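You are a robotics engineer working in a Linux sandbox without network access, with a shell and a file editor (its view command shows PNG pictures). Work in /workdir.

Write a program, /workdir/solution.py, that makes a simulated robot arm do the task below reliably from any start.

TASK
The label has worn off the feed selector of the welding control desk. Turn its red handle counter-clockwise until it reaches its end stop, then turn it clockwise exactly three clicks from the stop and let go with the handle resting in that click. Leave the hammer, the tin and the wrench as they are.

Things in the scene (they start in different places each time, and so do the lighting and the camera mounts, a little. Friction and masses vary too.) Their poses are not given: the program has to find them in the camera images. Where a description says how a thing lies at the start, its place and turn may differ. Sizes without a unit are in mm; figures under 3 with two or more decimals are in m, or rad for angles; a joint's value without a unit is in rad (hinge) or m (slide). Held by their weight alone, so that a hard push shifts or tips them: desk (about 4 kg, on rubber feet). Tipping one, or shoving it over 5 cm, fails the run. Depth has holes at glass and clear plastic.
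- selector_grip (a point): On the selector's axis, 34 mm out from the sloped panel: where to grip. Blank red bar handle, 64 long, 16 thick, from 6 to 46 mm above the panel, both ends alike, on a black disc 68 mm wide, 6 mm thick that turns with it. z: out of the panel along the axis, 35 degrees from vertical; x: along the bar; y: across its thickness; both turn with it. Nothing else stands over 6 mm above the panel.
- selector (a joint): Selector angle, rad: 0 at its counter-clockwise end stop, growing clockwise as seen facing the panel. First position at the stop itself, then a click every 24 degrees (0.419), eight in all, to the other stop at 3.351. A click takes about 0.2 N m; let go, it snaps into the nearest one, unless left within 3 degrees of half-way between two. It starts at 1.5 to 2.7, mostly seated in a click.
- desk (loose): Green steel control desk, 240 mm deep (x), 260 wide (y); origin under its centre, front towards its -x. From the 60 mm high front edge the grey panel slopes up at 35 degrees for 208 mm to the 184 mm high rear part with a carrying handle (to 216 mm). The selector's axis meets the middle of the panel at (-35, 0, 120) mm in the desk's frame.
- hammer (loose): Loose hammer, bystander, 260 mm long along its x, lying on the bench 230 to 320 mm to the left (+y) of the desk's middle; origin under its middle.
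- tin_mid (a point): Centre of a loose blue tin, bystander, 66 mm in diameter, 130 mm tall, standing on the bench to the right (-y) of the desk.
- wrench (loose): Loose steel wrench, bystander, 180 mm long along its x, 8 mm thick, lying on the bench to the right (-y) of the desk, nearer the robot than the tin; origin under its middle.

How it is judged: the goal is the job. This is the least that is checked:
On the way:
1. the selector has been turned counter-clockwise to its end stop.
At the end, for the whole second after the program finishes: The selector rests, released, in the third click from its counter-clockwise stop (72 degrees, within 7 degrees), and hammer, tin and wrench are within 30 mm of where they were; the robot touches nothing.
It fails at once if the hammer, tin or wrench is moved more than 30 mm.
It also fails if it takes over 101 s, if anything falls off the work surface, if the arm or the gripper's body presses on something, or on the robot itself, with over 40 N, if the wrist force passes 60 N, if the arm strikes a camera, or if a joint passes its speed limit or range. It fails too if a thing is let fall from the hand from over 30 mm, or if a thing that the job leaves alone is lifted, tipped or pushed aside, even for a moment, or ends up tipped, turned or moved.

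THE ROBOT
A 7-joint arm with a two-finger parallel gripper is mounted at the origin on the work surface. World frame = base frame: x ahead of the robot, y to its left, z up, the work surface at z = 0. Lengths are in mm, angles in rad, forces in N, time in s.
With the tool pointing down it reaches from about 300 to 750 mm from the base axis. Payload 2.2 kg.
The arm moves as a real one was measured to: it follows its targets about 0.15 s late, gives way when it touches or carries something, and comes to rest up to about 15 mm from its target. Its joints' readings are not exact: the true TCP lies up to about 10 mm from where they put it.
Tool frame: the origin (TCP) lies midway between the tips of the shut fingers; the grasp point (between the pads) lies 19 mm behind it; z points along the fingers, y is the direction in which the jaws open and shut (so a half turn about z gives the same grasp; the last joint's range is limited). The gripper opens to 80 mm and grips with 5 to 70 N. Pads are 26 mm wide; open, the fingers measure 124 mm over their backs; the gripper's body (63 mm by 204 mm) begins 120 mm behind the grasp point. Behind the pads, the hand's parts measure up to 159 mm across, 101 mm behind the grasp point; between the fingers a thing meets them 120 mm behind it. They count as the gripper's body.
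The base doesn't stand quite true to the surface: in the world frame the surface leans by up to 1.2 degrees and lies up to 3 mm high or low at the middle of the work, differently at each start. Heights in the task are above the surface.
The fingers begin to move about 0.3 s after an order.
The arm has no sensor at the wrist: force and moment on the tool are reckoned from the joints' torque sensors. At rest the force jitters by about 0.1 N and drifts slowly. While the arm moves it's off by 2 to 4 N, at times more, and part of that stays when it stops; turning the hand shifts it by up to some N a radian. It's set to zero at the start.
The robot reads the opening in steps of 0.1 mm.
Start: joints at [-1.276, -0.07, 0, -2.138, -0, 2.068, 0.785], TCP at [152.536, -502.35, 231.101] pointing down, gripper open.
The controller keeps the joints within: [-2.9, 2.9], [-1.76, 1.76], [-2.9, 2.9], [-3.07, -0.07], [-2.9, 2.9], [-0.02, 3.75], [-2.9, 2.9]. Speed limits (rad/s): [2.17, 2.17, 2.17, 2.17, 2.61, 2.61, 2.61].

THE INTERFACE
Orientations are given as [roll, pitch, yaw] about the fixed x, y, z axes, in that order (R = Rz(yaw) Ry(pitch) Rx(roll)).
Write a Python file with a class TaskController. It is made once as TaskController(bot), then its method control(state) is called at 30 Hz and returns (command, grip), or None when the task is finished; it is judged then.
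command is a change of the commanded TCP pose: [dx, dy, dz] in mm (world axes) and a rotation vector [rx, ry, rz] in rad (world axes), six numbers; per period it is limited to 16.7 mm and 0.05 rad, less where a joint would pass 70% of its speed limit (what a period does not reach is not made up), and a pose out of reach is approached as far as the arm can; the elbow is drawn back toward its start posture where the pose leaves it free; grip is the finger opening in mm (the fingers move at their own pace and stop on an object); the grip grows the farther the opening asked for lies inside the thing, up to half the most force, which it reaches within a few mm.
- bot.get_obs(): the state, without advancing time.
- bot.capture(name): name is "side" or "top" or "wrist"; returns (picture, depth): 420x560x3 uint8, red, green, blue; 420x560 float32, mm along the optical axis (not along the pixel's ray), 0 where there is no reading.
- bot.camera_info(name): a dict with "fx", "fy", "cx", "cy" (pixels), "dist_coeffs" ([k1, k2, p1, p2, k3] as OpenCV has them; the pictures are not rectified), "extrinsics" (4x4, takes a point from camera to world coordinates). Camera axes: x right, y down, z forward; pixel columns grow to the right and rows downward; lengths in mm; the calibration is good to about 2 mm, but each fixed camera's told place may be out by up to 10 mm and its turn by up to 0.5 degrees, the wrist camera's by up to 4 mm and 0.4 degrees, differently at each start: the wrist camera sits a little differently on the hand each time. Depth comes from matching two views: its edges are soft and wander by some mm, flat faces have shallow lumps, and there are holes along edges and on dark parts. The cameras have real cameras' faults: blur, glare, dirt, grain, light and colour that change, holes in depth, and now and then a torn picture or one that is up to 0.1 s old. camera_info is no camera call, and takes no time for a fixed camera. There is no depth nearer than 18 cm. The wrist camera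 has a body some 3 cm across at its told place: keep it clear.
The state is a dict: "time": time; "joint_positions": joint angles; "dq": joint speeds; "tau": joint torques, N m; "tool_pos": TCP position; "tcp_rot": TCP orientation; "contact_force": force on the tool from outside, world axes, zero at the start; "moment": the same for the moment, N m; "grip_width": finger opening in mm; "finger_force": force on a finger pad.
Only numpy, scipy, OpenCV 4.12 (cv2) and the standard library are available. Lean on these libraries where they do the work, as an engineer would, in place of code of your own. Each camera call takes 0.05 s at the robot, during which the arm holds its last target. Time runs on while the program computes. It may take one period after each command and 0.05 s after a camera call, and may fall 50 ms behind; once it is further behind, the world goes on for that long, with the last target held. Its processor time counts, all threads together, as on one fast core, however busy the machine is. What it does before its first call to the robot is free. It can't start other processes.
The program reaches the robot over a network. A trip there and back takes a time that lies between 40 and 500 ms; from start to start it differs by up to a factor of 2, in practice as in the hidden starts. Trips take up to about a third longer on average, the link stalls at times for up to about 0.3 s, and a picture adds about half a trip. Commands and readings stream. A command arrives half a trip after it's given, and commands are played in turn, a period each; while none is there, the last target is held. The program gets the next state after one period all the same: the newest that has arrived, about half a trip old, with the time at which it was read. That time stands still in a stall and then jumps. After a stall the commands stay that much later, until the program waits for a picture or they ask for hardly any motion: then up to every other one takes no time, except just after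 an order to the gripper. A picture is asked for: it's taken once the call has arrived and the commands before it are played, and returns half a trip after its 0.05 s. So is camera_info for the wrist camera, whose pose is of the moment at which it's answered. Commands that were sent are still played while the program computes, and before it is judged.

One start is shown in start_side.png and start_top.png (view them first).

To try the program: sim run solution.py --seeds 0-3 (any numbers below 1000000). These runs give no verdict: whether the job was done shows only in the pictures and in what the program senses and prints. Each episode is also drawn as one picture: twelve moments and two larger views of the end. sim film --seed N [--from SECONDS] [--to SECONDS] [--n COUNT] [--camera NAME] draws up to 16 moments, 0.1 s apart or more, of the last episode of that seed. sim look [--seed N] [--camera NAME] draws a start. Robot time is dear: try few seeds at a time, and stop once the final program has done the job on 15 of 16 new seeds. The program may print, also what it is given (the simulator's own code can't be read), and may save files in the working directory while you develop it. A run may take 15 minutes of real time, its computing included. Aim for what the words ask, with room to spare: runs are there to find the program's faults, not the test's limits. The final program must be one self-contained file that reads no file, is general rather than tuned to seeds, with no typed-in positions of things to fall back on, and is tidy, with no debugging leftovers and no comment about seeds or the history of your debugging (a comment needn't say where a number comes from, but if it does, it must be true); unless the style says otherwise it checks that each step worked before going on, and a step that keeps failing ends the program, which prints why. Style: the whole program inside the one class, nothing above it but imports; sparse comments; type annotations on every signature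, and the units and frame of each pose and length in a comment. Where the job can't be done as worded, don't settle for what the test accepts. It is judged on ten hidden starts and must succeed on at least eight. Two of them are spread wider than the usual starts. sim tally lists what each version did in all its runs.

View /workdir/start_side.png

View /workdir/start_top.png

```bash
cd /workdir; ls -la; sim --help; sim run --help; sim look --help; sim film --help; nproc; python3 -c "import matplotlib; print(matplotlib.__version__)"
```

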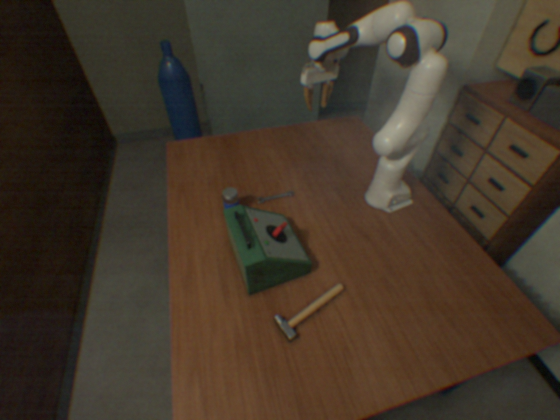

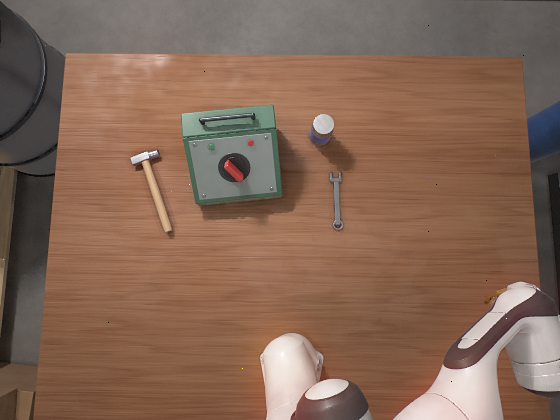

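```text
total 568
drwxr-xr-x  3 agent agent   4096 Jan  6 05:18 .
drwxr-xr-x 23 root  root    4096 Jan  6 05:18 ..
drwxr-xr-x  2 agent agent   4096 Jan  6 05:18 pics
-rw-r--r--  1 agent agent 277936 Jan  1  1970 start_side.png
-rw-r--r--  1 agent agent 287532 Jan  1  1970 start_top.png
usage: sim [-h] {run,look,film,tally} ...

positional arguments:
  {run,look,film,tally}

options:
  -h, --help            show this help message and exit
usage: sim run [-h] [--seeds SEEDS] [--film] program

positional arguments:
  program

options:
  -h, --help     show this help message and exit
  --seeds SEEDS
  --film
usage: sim look [-h] [--seed SEED] [--camera CAMERA]

options:
  -h, --help       show this help message and exit
  --seed SEED
  --camera CAMERA
usage: sim film [-h] [--seed SEED] [--from START] [--to STOP] [--n N]
                [--camera CAMERA]

options:
  -h, --help       show this help message and exit
  --seed SEED
  --from START
  --to STOP
  --n N
  --camera CAMERA
4
Traceback (most recent call last):
  File "<string>", line 1, in <module>
    import matplotlib; print(matplotlib.__version__)
    ^^^^^^^^^^^^^^^^^
ModuleNotFoundError: No module named 'matplotlib'
```

```bash
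cd /workdir; for s in 1 2 3 4 5 6; do sim look --seed $s --camera top; done; sim look --seed 1 --camera wrist; ls pics; sim tally
```

```text
picture: /workdir/pics/look_1.png
picture: /workdir/pics/look_2.png
picture: /workdir/pics/look_3.png
picture: /workdir/pics/look_4.png
picture: /workdir/pics/look_5.png
picture: /workdir/pics/look_6.png
picture: /workdir/pics/look_7.png
look_1.png
look_2.png
look_3.png
look_4.png
look_5.png
look_6.png
look_7.png
no runs yet
```

```bash
cd /workdir; python3 -c "
import cv2,numpy as np
I=[cv2.imread(f'pics/look_{i}.png') for i in range(1,8)]
print([i.shape for i in I])
cv2.imwrite('m.png',np.vstack([np.hstack(I[:3]),np.hstack(I[3:6])]))"
```

View /workdir/m.png

View /workdir/pics/look_7.png

```text
[(420, 560, 3), (420, 560, 3), (420, 560, 3), (420, 560, 3), (420, 560, 3), (420, 560, 3), (420, 560, 3)]
```

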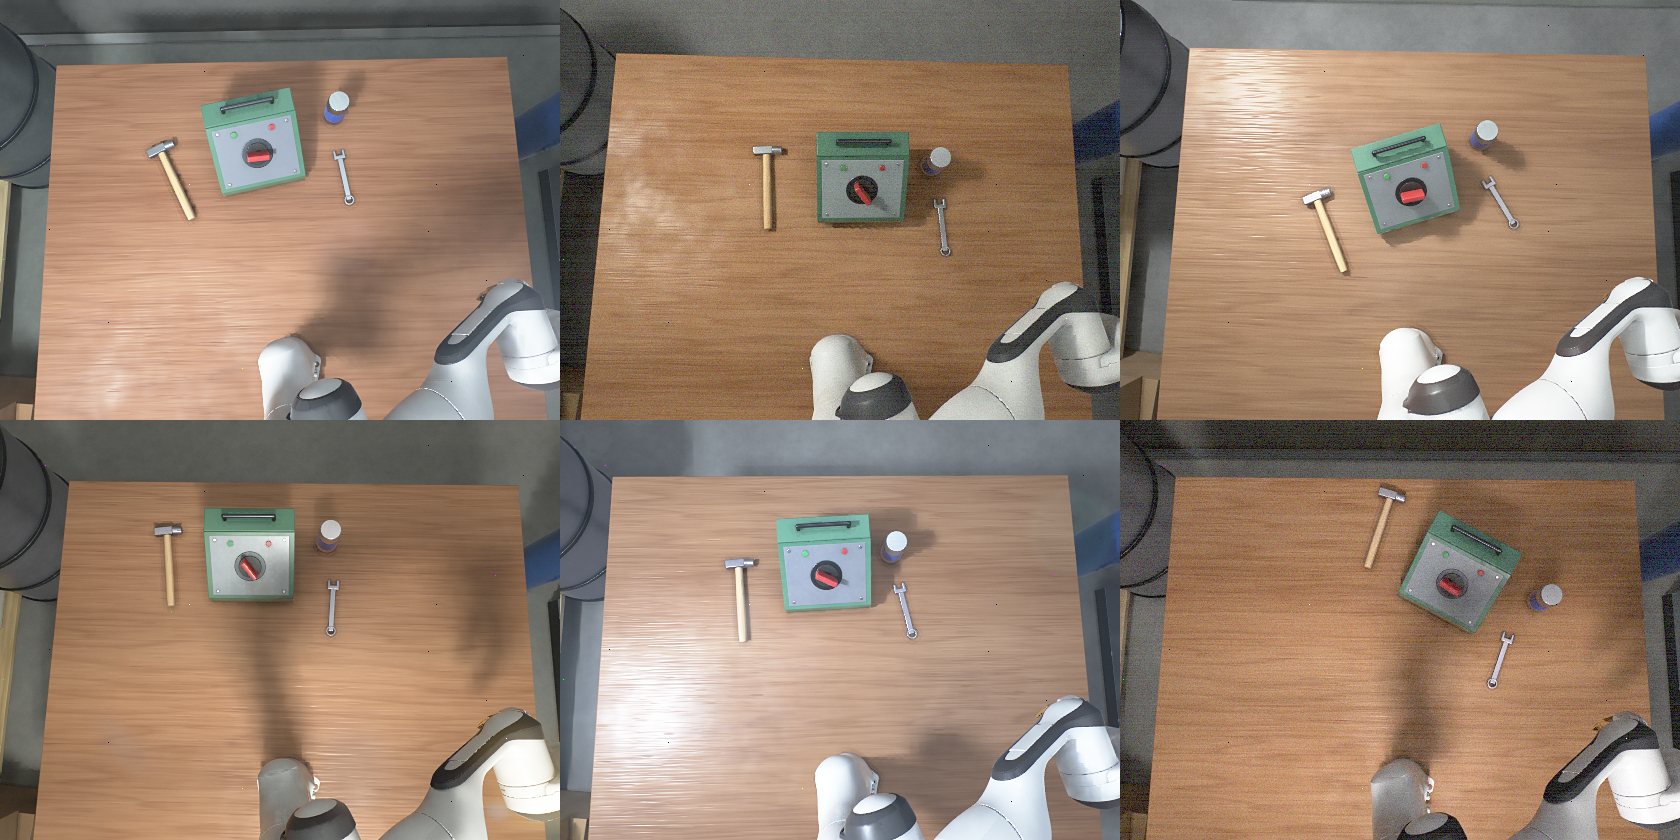

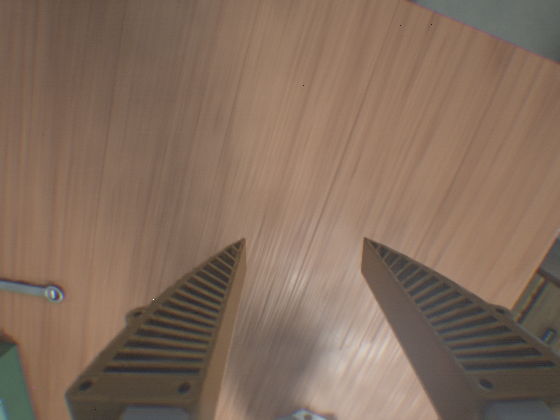

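```bash
cd /workdir; mkdir -p data; cat > grab.py <<'E'
import numpy as np, pickle, os, time
class TaskController:
    def __init__(s,bot): s.bot=bot
    def control(s,st):
        d={'st':st}
        for n in ('top','side','wrist'):
            d[n]=(*s.bot.capture(n), s.bot.camera_info(n))
        k=len(os.listdir('/workdir/data'))
        pickle.dump(d,open(f'/workdir/data/g{k}.pkl','wb'))
        if k==0:
            np.set_printoptions(precision=3,suppress=True)
            print(st); [print(n,d[n][2]) for n in ('top','side','wrist')]
        print(s.bot.get_obs()['time'])
        return None
E
sim run grab.py --seeds 0-6; ls data
```

```text
seed 0: ran (2.98 s)
  peaks (forces smoothed over 0.04 s; joint_speed as a share of its limit): {'wrist_N': 0.08, 'joint_speed': 0.0}
  printed:
    1.5417
seed 1: ran (2.4 s)
  peaks (forces smoothed over 0.04 s; joint_speed as a share of its limit): {'wrist_N': 0.09, 'joint_speed': 0.0}
  printed:
    {'time': 0.0, 'joint_positions': array([-1.276, -0.067,  0.   , -2.138,  0.   ,  2.068,  0.785]), 'dq': array([-0.001, -0.   ,  0.002,  0.001,  0.001,  0.001,  0.001]), 'tau': array([  0.411, -28.49 ,   0.47 ,  23.229,   0.626,   2.508,  -0.017]), 'tool_pos': array([ 152.492, -502.193,  229.422]), 'tcp_rot': array([-3.142,  0.003, -1.276]), 'contact_force': array([0., 0., 0.]), 'moment': array([ 0.002, -0.005,  0.001]), 'finger_force': 0.0, 'grip_width': 80.514}
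    top {'fx': 428.39124999999996, 'fy': 428.39124999999996, 'cx': 276.79625000000004, 'cy': 189.97875, 'dist_coeffs': array([0., 0., 0., 0., 0.]), 'extrinsics': array([[  -0.02 ,   -0.99 ,    0.14 ,  317.313],
           [  -1.   ,    0.02 ,    0.002,   37.761],
           [  -0.005,   -0.139,   -0.99 , 1335.51 ],
           [   0.   ,    0.   ,    0.   ,    1.   ]])}
    side {'fx': 293.0, 'fy': 293.0, 'cx': 283.25, 'cy': 209.5, 'dist_coeffs': array([-0.021,  0.   ,  0.   ,  0.   ,  0.   ]), 'extrinsics': array([[ -0.961,   0.194,  -0.198, 721.561],
           [  0.277,   0.676,  -0.683, 819.927],
           [  0.002,  -0.711,  -0.703, 918.038],
           [  0.   ,   0.   ,   0.   ,   1.   ]])}
    wrist {'fx': 292.0166666666667, 'fy': 296.15833333333336, 'cx': 279.5, 'cy': 209.5, 'dist_coeffs': array([-0.043, -0.001,  0.   ,  0.   ,  0.   ]), 'extrinsics': array([[  -0.957,   -0.278,   -0.084,  196.691],
           [  -0.29 ,    0.917,    0.275, -577.796],
           [   0.   ,    0.287,   -0.958,  414.547],
           [   0.   ,    0.   ,    0.   ,    1.   ]])}
    1.0083
seed 2: ran (2.6 s)
  peaks (forces smoothed over 0.04 s; joint_speed as a share of its limit): {'wrist_N': 0.06, 'joint_speed': 0.0}
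  printed:
    1.2
seed 3: ran (2.53 s)
  peaks (forces smoothed over 0.04 s; joint_speed as a share of its limit): {'wrist_N': 0.09, 'joint_speed': 0.0}
  printed:
    1.125
seed 4: ran (2.85 s)
  peaks (forces smoothed over 0.04 s; joint_speed as a share of its limit): {'wrist_N': 0.07, 'joint_speed': 0.0}
  printed:
    1.4333
seed 5: ran (2.56 s)
  peaks (forces smoothed over 0.04 s; joint_speed as a share of its limit): {'wrist_N': 0.05, 'joint_speed': 0.0}
  printed:
    1.1583
seed 6: ran (2.68 s)
  peaks (forces smoothed over 0.04 s; joint_speed as a share of its limit): {'wrist_N': 0.07, 'joint_speed': 0.0}
  printed:
    1.275
7 run
g0.pkl
g1.pkl
g2.pkl
g3.pkl
g4.pkl
g5.pkl
g6.pkl
```

```bash
cd /workdir; cat > a1.py <<'E'
import pickle,numpy as np,cv2
from scipy.spatial.transform import Rotation as Ro
np.set_printoptions(precision=3,suppress=True)
rows=[]
for k in range(7):
    d=pickle.load(open(f'data/g{k}.pkl','rb'))
    st=d['st'];R=Ro.from_euler('xyz',st['tcp_rot']).as_matrix();E=d['wrist'][2]['extrinsics']
    print(R.T@(E[:3,3]-st['tool_pos']),(R.T@E[:3,:3]).ravel())
    im,de,ci=d['top'];v,u=np.mgrid[:420,:560]
    P=np.dstack([(u-ci['cx'])/ci['fx']*de,(v-ci['cy'])/ci['fy']*de,de])@ci['extrinsics'][:3,:3].T+ci['extrinsics'][:3,3]
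    z=cv2.applyColorMap(np.clip(P[...,2]+20,0,255).astype(np.uint8),cv2.COLORMAP_JET);z[de==0]=0
    rows.append(np.vstack([im[40:260,140:420,::-1],z[40:260,140:420]]))
d=d['wrist'];w=cv2.applyColorMap(np.clip(d[1]/2,0,255).astype(np.uint8),cv2.COLORMAP_JET);w[d[1]==0]=0
rows.append(cv2.resize(np.vstack([d[0][...,::-1],w]),(280,440)))
cv2.imwrite('m.png',cv2.resize(np.vstack([np.hstack(rows[:4]),np.hstack(rows[4:])]),None,fx=1.5,fy=1.5))
E
python3 a1.py
```

View /workdir/m.png

```text
[  84.619  -20.326 -185.384] [-0.    -0.959 -0.284  1.    -0.001  0.    -0.    -0.284  0.959]
[  84.615  -20.326 -185.375] [-0.    -0.959 -0.284  1.    -0.001  0.    -0.    -0.284  0.959]
[  84.609  -20.306 -185.379] [-0.001 -0.959 -0.284  1.    -0.001  0.    -0.    -0.284  0.959]
[  84.621  -20.325 -185.369] [-0.    -0.959 -0.284  1.    -0.001  0.    -0.    -0.284  0.959]
[  84.616  -20.319 -185.371] [-0.001 -0.959 -0.284  1.    -0.001  0.    -0.    -0.284  0.959]
[  84.622  -20.317 -185.388] [-0.001 -0.959 -0.284  1.    -0.001  0.    -0.    -0.284  0.959]
[  84.617  -20.337 -185.366] [-0.    -0.959 -0.284  1.    -0.001  0.    -0.    -0.284  0.959]
```

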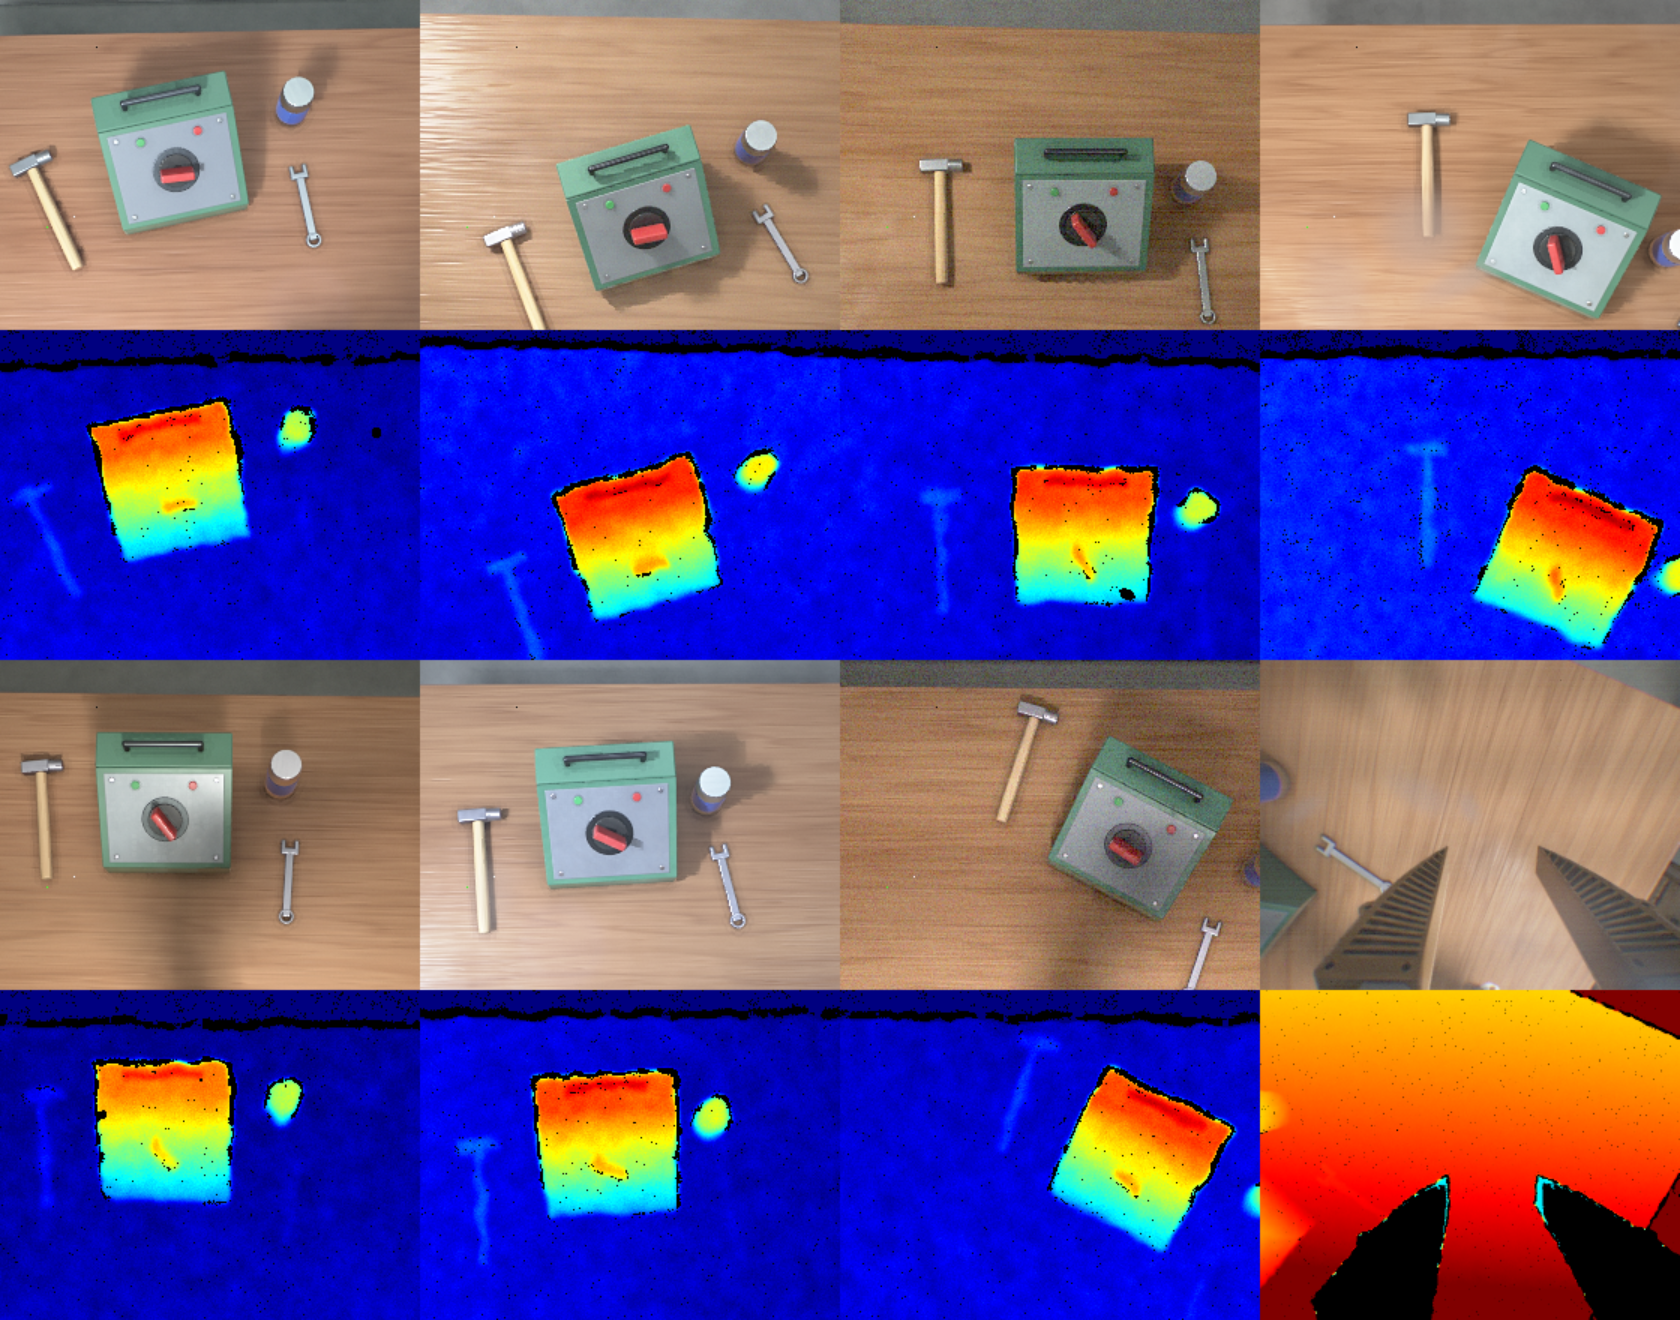

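```bash
cd /workdir; cat > probe.py <<'E'
import numpy as np, pickle, os, cv2
from scipy.spatial.transform import Rotation as Ro
class TaskController:
    def __init__(s,bot):
        s.bot=bot; s.g=s.run(); s.log=[]; s.pics=[]; s.grip=80
    def control(s,st):
        s.st=st
        c=next(s.g,None)
        if c is None:
            pickle.dump((s.log,s.pics),open(f'/workdir/data/p{int(abs(s.c[0]))}_{int(abs(s.c[1]))}.pkl','wb')); return None
        s.log.append((st,s.p.copy(),s.R.as_rotvec()))
        return c,s.grip
    def move(s,p,R,T):
        n=int(T*30);dp=p-s.p;dr=(R*s.R.inv()).as_rotvec()
        t=np.linspace(0,1,n+1)
        for w in np.diff(t*t*(3-2*t)):
            s.p=s.p+dp*w;s.R=Ro.from_rotvec(dr*w)*s.R
            yield np.r_[dp*w,dr*w]
    def wait(s,T):
        for _ in range(int(T*30)): yield np.zeros(6)
    def snap(s):
        s.pics.append((*s.bot.capture('wrist'),s.bot.camera_info('wrist'),s.bot.get_obs()))
        print('err',s.st['tool_pos']-s.p,(Ro.from_euler('xyz',s.st['tcp_rot'])*s.R.inv()).as_rotvec(),s.st['joint_positions'],s.st['contact_force'],s.st['moment'])
    def run(s):
        np.set_printoptions(precision=3,suppress=True)
        s.p=s.st['tool_pos'].copy();s.R=Ro.from_euler('xyz',s.st['tcp_rot'])
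        im,de=s.bot.capture('top');ci=s.bot.camera_info('top');v,u=np.mgrid[:420,:560]
        P=np.dstack([(u-ci['cx'])/ci['fx']*de,(v-ci['cy'])/ci['fy']*de,de])@ci['extrinsics'][:3,:3].T+ci['extrinsics'][:3,3]
        f=cv2.GaussianBlur(im,(3,3),0).astype(float)
        m=(f[...,0]>1.6*f[...,1])&(P[...,2]>100)&(P[...,2]<200)&(de>0)&(P[...,0]>250)
        n,l,stt,_=cv2.connectedComponentsWithStats(m.astype(np.uint8));k=1+stt[1:,4].argmax()
        c=np.median(P[l==k],0);r=np.linalg.norm(P-c,axis=2);Q=P[(r>60)&(r<90)&(de>0)]
        n=np.linalg.svd(Q-Q.mean(0),full_matrices=False)[2][2];n*=np.sign(n[2]);s.c=c
        print(c,n,np.degrees(np.arccos(n[2])),stt[1:,4])
        x=np.array([0,0,1])-n*n[2];x/=np.linalg.norm(x);R=Ro.from_matrix(np.c_[x,np.cross(-n,x),-n])
        yield from s.move(s.p+[60,40,100],s.R,1)
        yield from s.move(c+n*90,R,3.5)
        yield from s.wait(1);s.snap()
        yield from s.move(c+n*40,R*Ro.from_rotvec([0,0,-1]),1.5)
        yield from s.wait(1);s.snap()
        yield from s.move(c+n*40,R*Ro.from_rotvec([0,0,-2.8]),3)
        yield from s.wait(1);s.snap()
        s.grip=0
        yield from s.move(c+n*40,R*Ro.from_rotvec([0,0,-1.9]),2)
        yield from s.wait(1);s.snap()
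E
sim run probe.py --seeds 4-6; ls data
```

```text
seed 4: ran (19.73 s)
  peaks (forces smoothed over 0.04 s; joint_speed as a share of its limit): {'wrist_N': 2.25, 'joint_speed': 0.34}
  printed:
    [610.9   124.943 137.833] [-0.542  0.008  0.84 ] 32.82064647748297 [146]
    err [-6.116 -4.238 -2.051] [-0.02   0.014  0.009] [-0.353 -0.265  0.615 -2.611 -0.084  2.927  1.148] [ 2.541  0.761 -0.04 ] [0.174 0.675 0.112]
    err [-6.031 -3.015 -1.363] [ 0.002  0.012 -0.023] [-0.15  -0.05   0.321 -2.518 -0.665  2.988  0.63 ] [4.349 0.253 0.994] [-0.049  0.434  0.285]
    err [-6.138 -1.025 -1.499] [ 0.012  0.013 -0.022] [ 0.078 -0.046  0.092 -2.516 -0.675  2.988 -1.162] [2.618 4.938 1.076] [0.47  0.565 0.599]
    err [-5.771 -2.414 -1.42 ] [-0.01   0.013  0.01 ] [ 0.082 -0.046  0.086 -2.516 -0.676  2.988 -0.301] [2.95  3.057 1.101] [0.221 0.585 0.474]
seed 5: ran (19.03 s)
  peaks (forces smoothed over 0.04 s; joint_speed as a share of its limit): {'wrist_N': 1.32, 'joint_speed': 0.29}
  printed:
    [567.778  51.073 150.029] [-0.56  -0.051  0.827] 34.241475826893634 [ 21 191]
    err [-6.011 -1.097 -1.741] [-0.004  0.013  0.004] [-0.09  -0.439  0.238 -2.799  0.335  2.945  0.536] [-1.234 -3.431 -1.87 ] [-1.548  1.614  0.075]
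    err [-6.743 -0.622 -2.325] [ 0.01   0.019 -0.015] [ 0.126 -0.235 -0.047 -2.76  -0.05   3.105 -0.162] [-1.831 -3.964 -0.44 ] [-1.639  1.743  0.046]
    err [-4.632  1.285 -1.109] [ 0.009  0.011 -0.008] [ 0.284 -0.233 -0.262 -2.747 -0.341  3.105 -1.747] [ 0.181 -4.106  0.088] [-1.143  0.947 -0.874]
    err [-2.209  0.396 -0.605] [-0.008  0.014  0.02 ] [ 0.093 -0.225  0.007 -2.747  0.062  3.105 -1.188] [ 0.658 -5.152 -0.318] [-1.847  0.878 -0.311]
seed 6: ran (19.15 s)
  peaks (forces smoothed over 0.04 s; joint_speed as a share of its limit): {'wrist_N': 2.14, 'joint_speed': 0.33}
  printed:
    [ 563.6   -131.945  148.023] [-0.492  0.261  0.83 ] 33.86462322617297 [ 21 224]
    err [-5.711 -0.083 -1.87 ] [-0.009  0.023  0.01 ] [-0.617 -0.421  0.486 -2.74  -0.072  2.901  1.207] [-2.505 -0.49  -0.47 ] [ 0.518  1.346 -0.271]
    err [-6.625  1.061 -1.997] [ 0.007  0.012 -0.023] [-0.587 -0.21   0.348 -2.666 -0.622  2.999  0.665] [-4.069 -1.581 -0.739] [ 0.511  1.372 -0.906]
    err [-3.461  3.037 -0.947] [ 0.021 -0.005 -0.012] [-0.353 -0.191  0.09  -2.653 -0.763  3.    -1.039] [-1.003 -6.197  0.094] [ 0.135  0.946 -1.401]
    err [-3.416 -0.738 -3.661] [-0.009  0.022  0.016] [-0.539 -0.19   0.289 -2.653 -0.66   3.    -0.257] [-2.377 -5.282 -0.249] [ 0.297  1.09  -1.274]
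seed 4 drawn, picture: /workdir/pics/film_10_4.png
seed 5 drawn, picture: /workdir/pics/film_10_5.png
seed 6 drawn, picture: /workdir/pics/film_10_6.png
3 run
g0.pkl
g1.pkl
g2.pkl
g3.pkl
g4.pkl
g5.pkl
g6.pkl
p563_131.pkl
p567_51.pkl
p610_124.pkl
```

```bash
cd /workdir; cat > plot.py <<'E'
import numpy as np,cv2
def plot(t,Y,title,w=800,h=220):
    Y=np.asarray(Y,float).reshape(len(t),-1);im=np.full((h,w,3),255,np.uint8);lo,hi=np.nanmin(Y),np.nanmax(Y)+1e-9;t=np.asarray(t)
    X=50+(t-t.min())/np.ptp(t)*(w-60)
    for k in range(5):
        y=int(h-20-k/4*(h-40));cv2.line(im,(50,y),(w,y),(220,)*3);cv2.putText(im,'%.2f'%(lo+k/4*(hi-lo)),(0,y),0,.4,0)
    for k in np.linspace(t.min(),t.max(),11):
        x=int(50+(k-t.min())/np.ptp(t)*(w-60));cv2.line(im,(x,20),(x,h-20),(220,)*3);cv2.putText(im,'%.1f'%k,(x-15,h-4),0,.4,0)
    C=[(0,0,255),(0,160,0),(255,0,0),(0,0,0),(255,0,255),(0,180,220),(200,200,0)]
    for j in range(Y.shape[1]): cv2.polylines(im,[np.c_[X,h-20-(Y[:,j]-lo)/(hi-lo)*(h-40)].astype(np.int32)],False,C[j%7])
    cv2.putText(im,title,(60,14),0,.5,0);return im
E
cat > a2.py <<'E'
import pickle,glob,numpy as np,cv2
from plot import plot
from scipy.spatial.transform import Rotation as Ro
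rows=[];cols=[]
for f in sorted(glob.glob('data/p*')):
    log,pics=pickle.load(open(f,'rb'))
    rows.append(np.hstack([p[0][...,::-1] for p in pics]))
    t=[l[0]['time'] for l in log];g=lambda k:np.array([l[0][k] for l in log]);R=Ro.from_euler('xyz',g('tcp_rot'))
    cols.append(np.vstack([plot(t,g('joint_positions'),'q',600),plot(t,np.c_[g('tau')[:,6],R.inv().apply(g('moment'))[:,2]],'tau7,mz',600),plot(t,g('contact_force'),'F',600),plot(t,g('grip_width'),'w',600)]))
rows.append(np.hstack([cv2.applyColorMap(np.clip(p[1]-150,0,255).astype(np.uint8),2) for p in pics]))
cv2.imwrite('m.png',np.vstack(rows));cv2.imwrite('n.png',np.hstack(cols))
E
python3 a2.py
```

View /workdir/m.png

View /workdir/n.png

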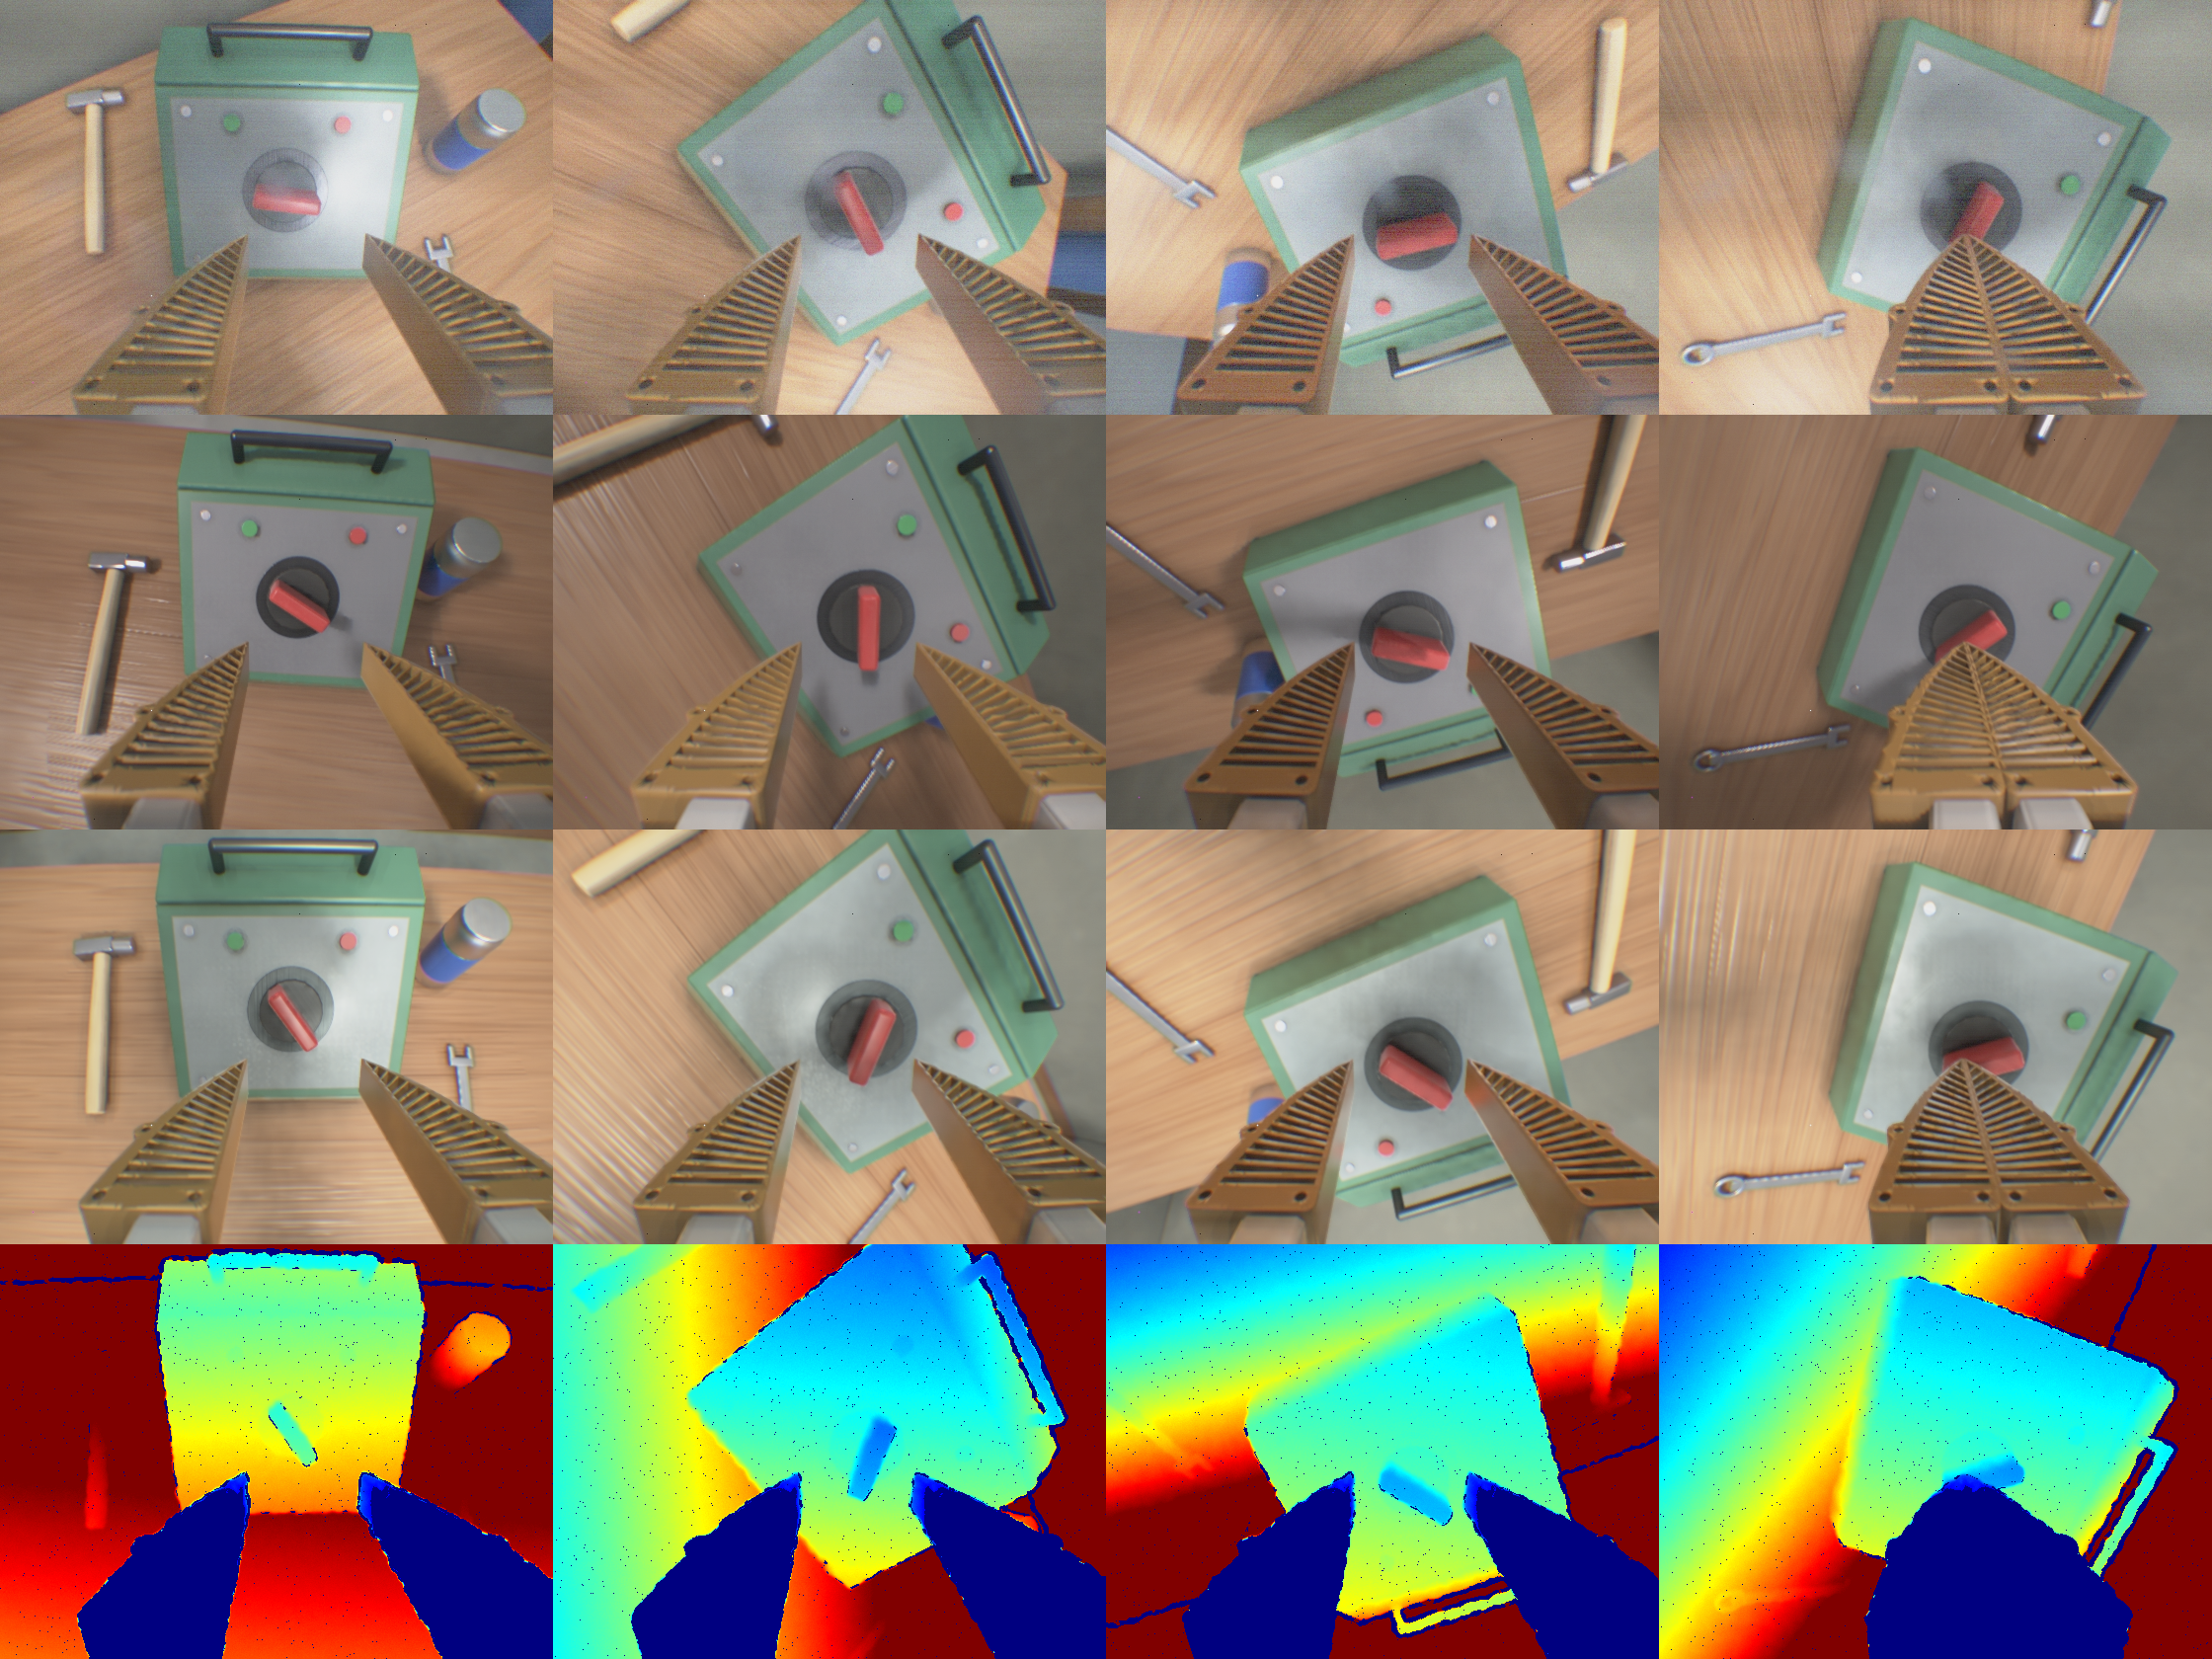

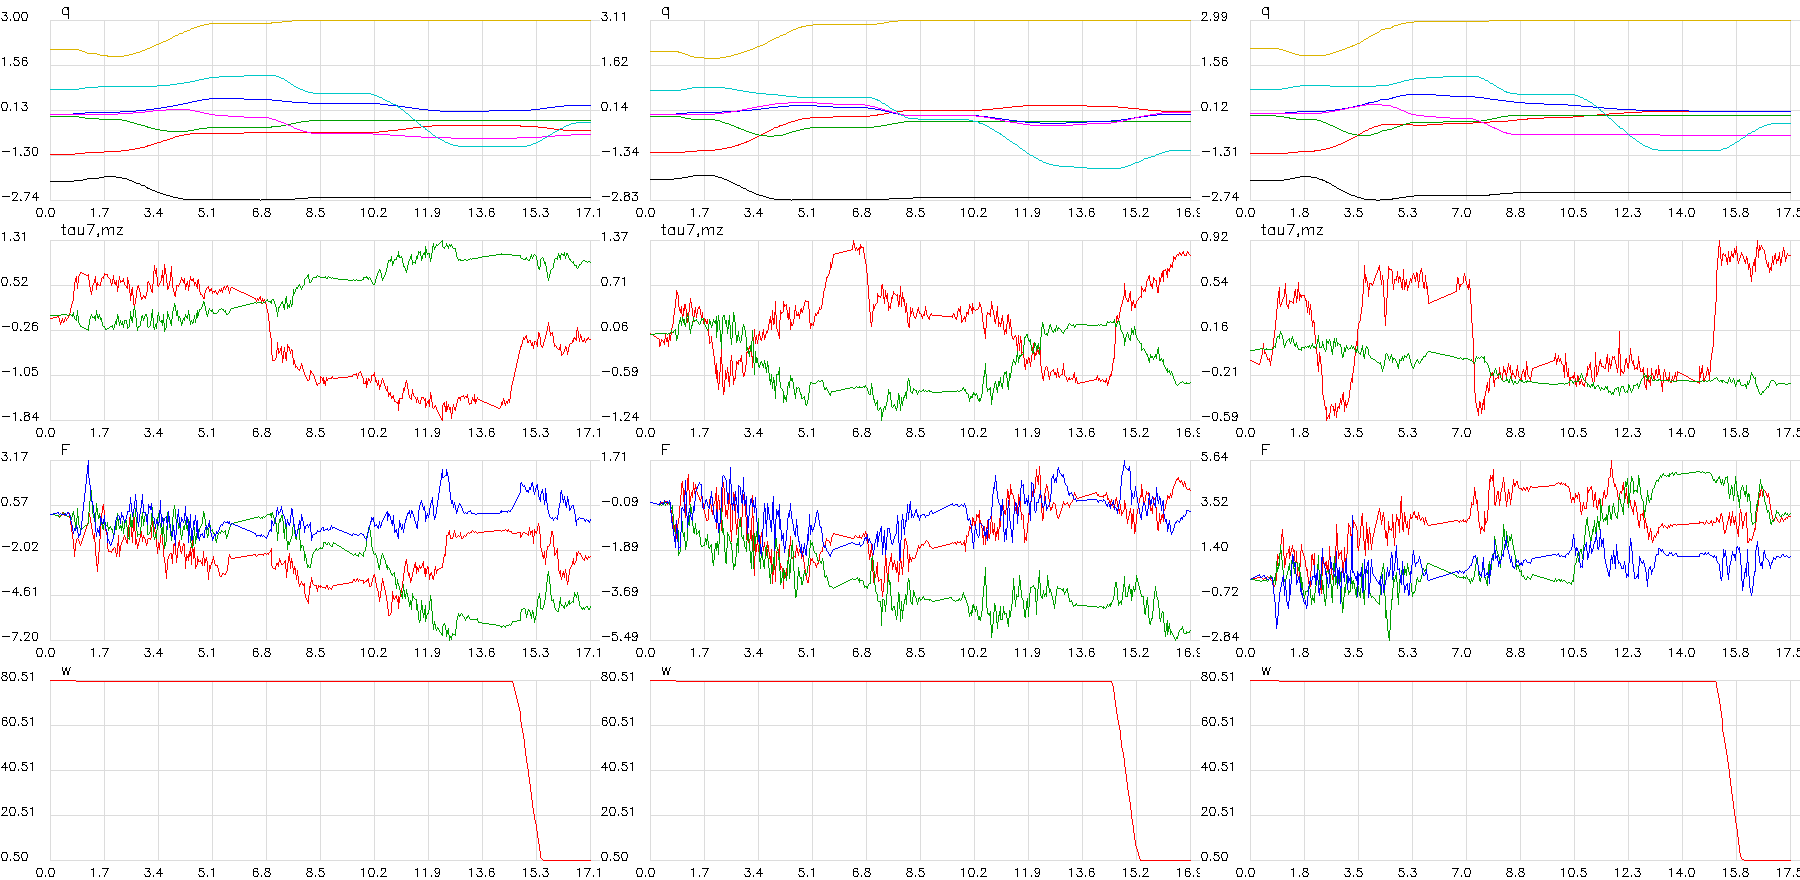

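```bash
cd /workdir; for s in $(seq 10 39); do sim look --seed $s --camera top; done > l.txt; python3 -c "
import cv2,numpy as np,pickle
I=[cv2.resize(cv2.imread(l.split()[1]),None,fx=.6,fy=.6,interpolation=cv2.INTER_AREA) for l in open('l.txt')]
cv2.imwrite('m.png',np.vstack([np.hstack(I[i:i+6]) for i in range(0,30,6)]))
for k in range(7):
    im,de,ci=pickle.load(open(f'data/g{k}.pkl','rb'))['top'];v,u=np.mgrid[:420,:560]
    P=np.dstack([(u-ci['cx'])/ci['fx']*de,(v-ci['cy'])/ci['fy']*de,de])@ci['extrinsics'][:3,:3].T+ci['extrinsics'][:3,3]
    f=cv2.GaussianBlur(im,(3,3),0).astype(float)
    m=(f[...,0]>1.6*f[...,1])&(P[...,2]>100)&(P[...,2]<200)&(de>0)&(P[...,0]>250)
    print(np.median(P[m],0),np.median(u[m]),np.median(v[m]))
"
```

View /workdir/m.png

```text
[583.67899546  89.40194841 147.78216291] 259.0 155.0
[453.9267518   -2.95160453 154.63711735] 293.0 195.0
[490.03050127 -48.93485984 151.60449261] 302.0 192.0
[ 438.11561946 -144.37418604  161.37775146] 337.0 208.0
[610.89950244 124.94272717 137.83281007] 248.0 148.0
[569.48115627  48.34832033 150.98221894] 267.0 158.0
[ 565.16609303 -134.13380563  149.40446465] 331.0 166.0
```

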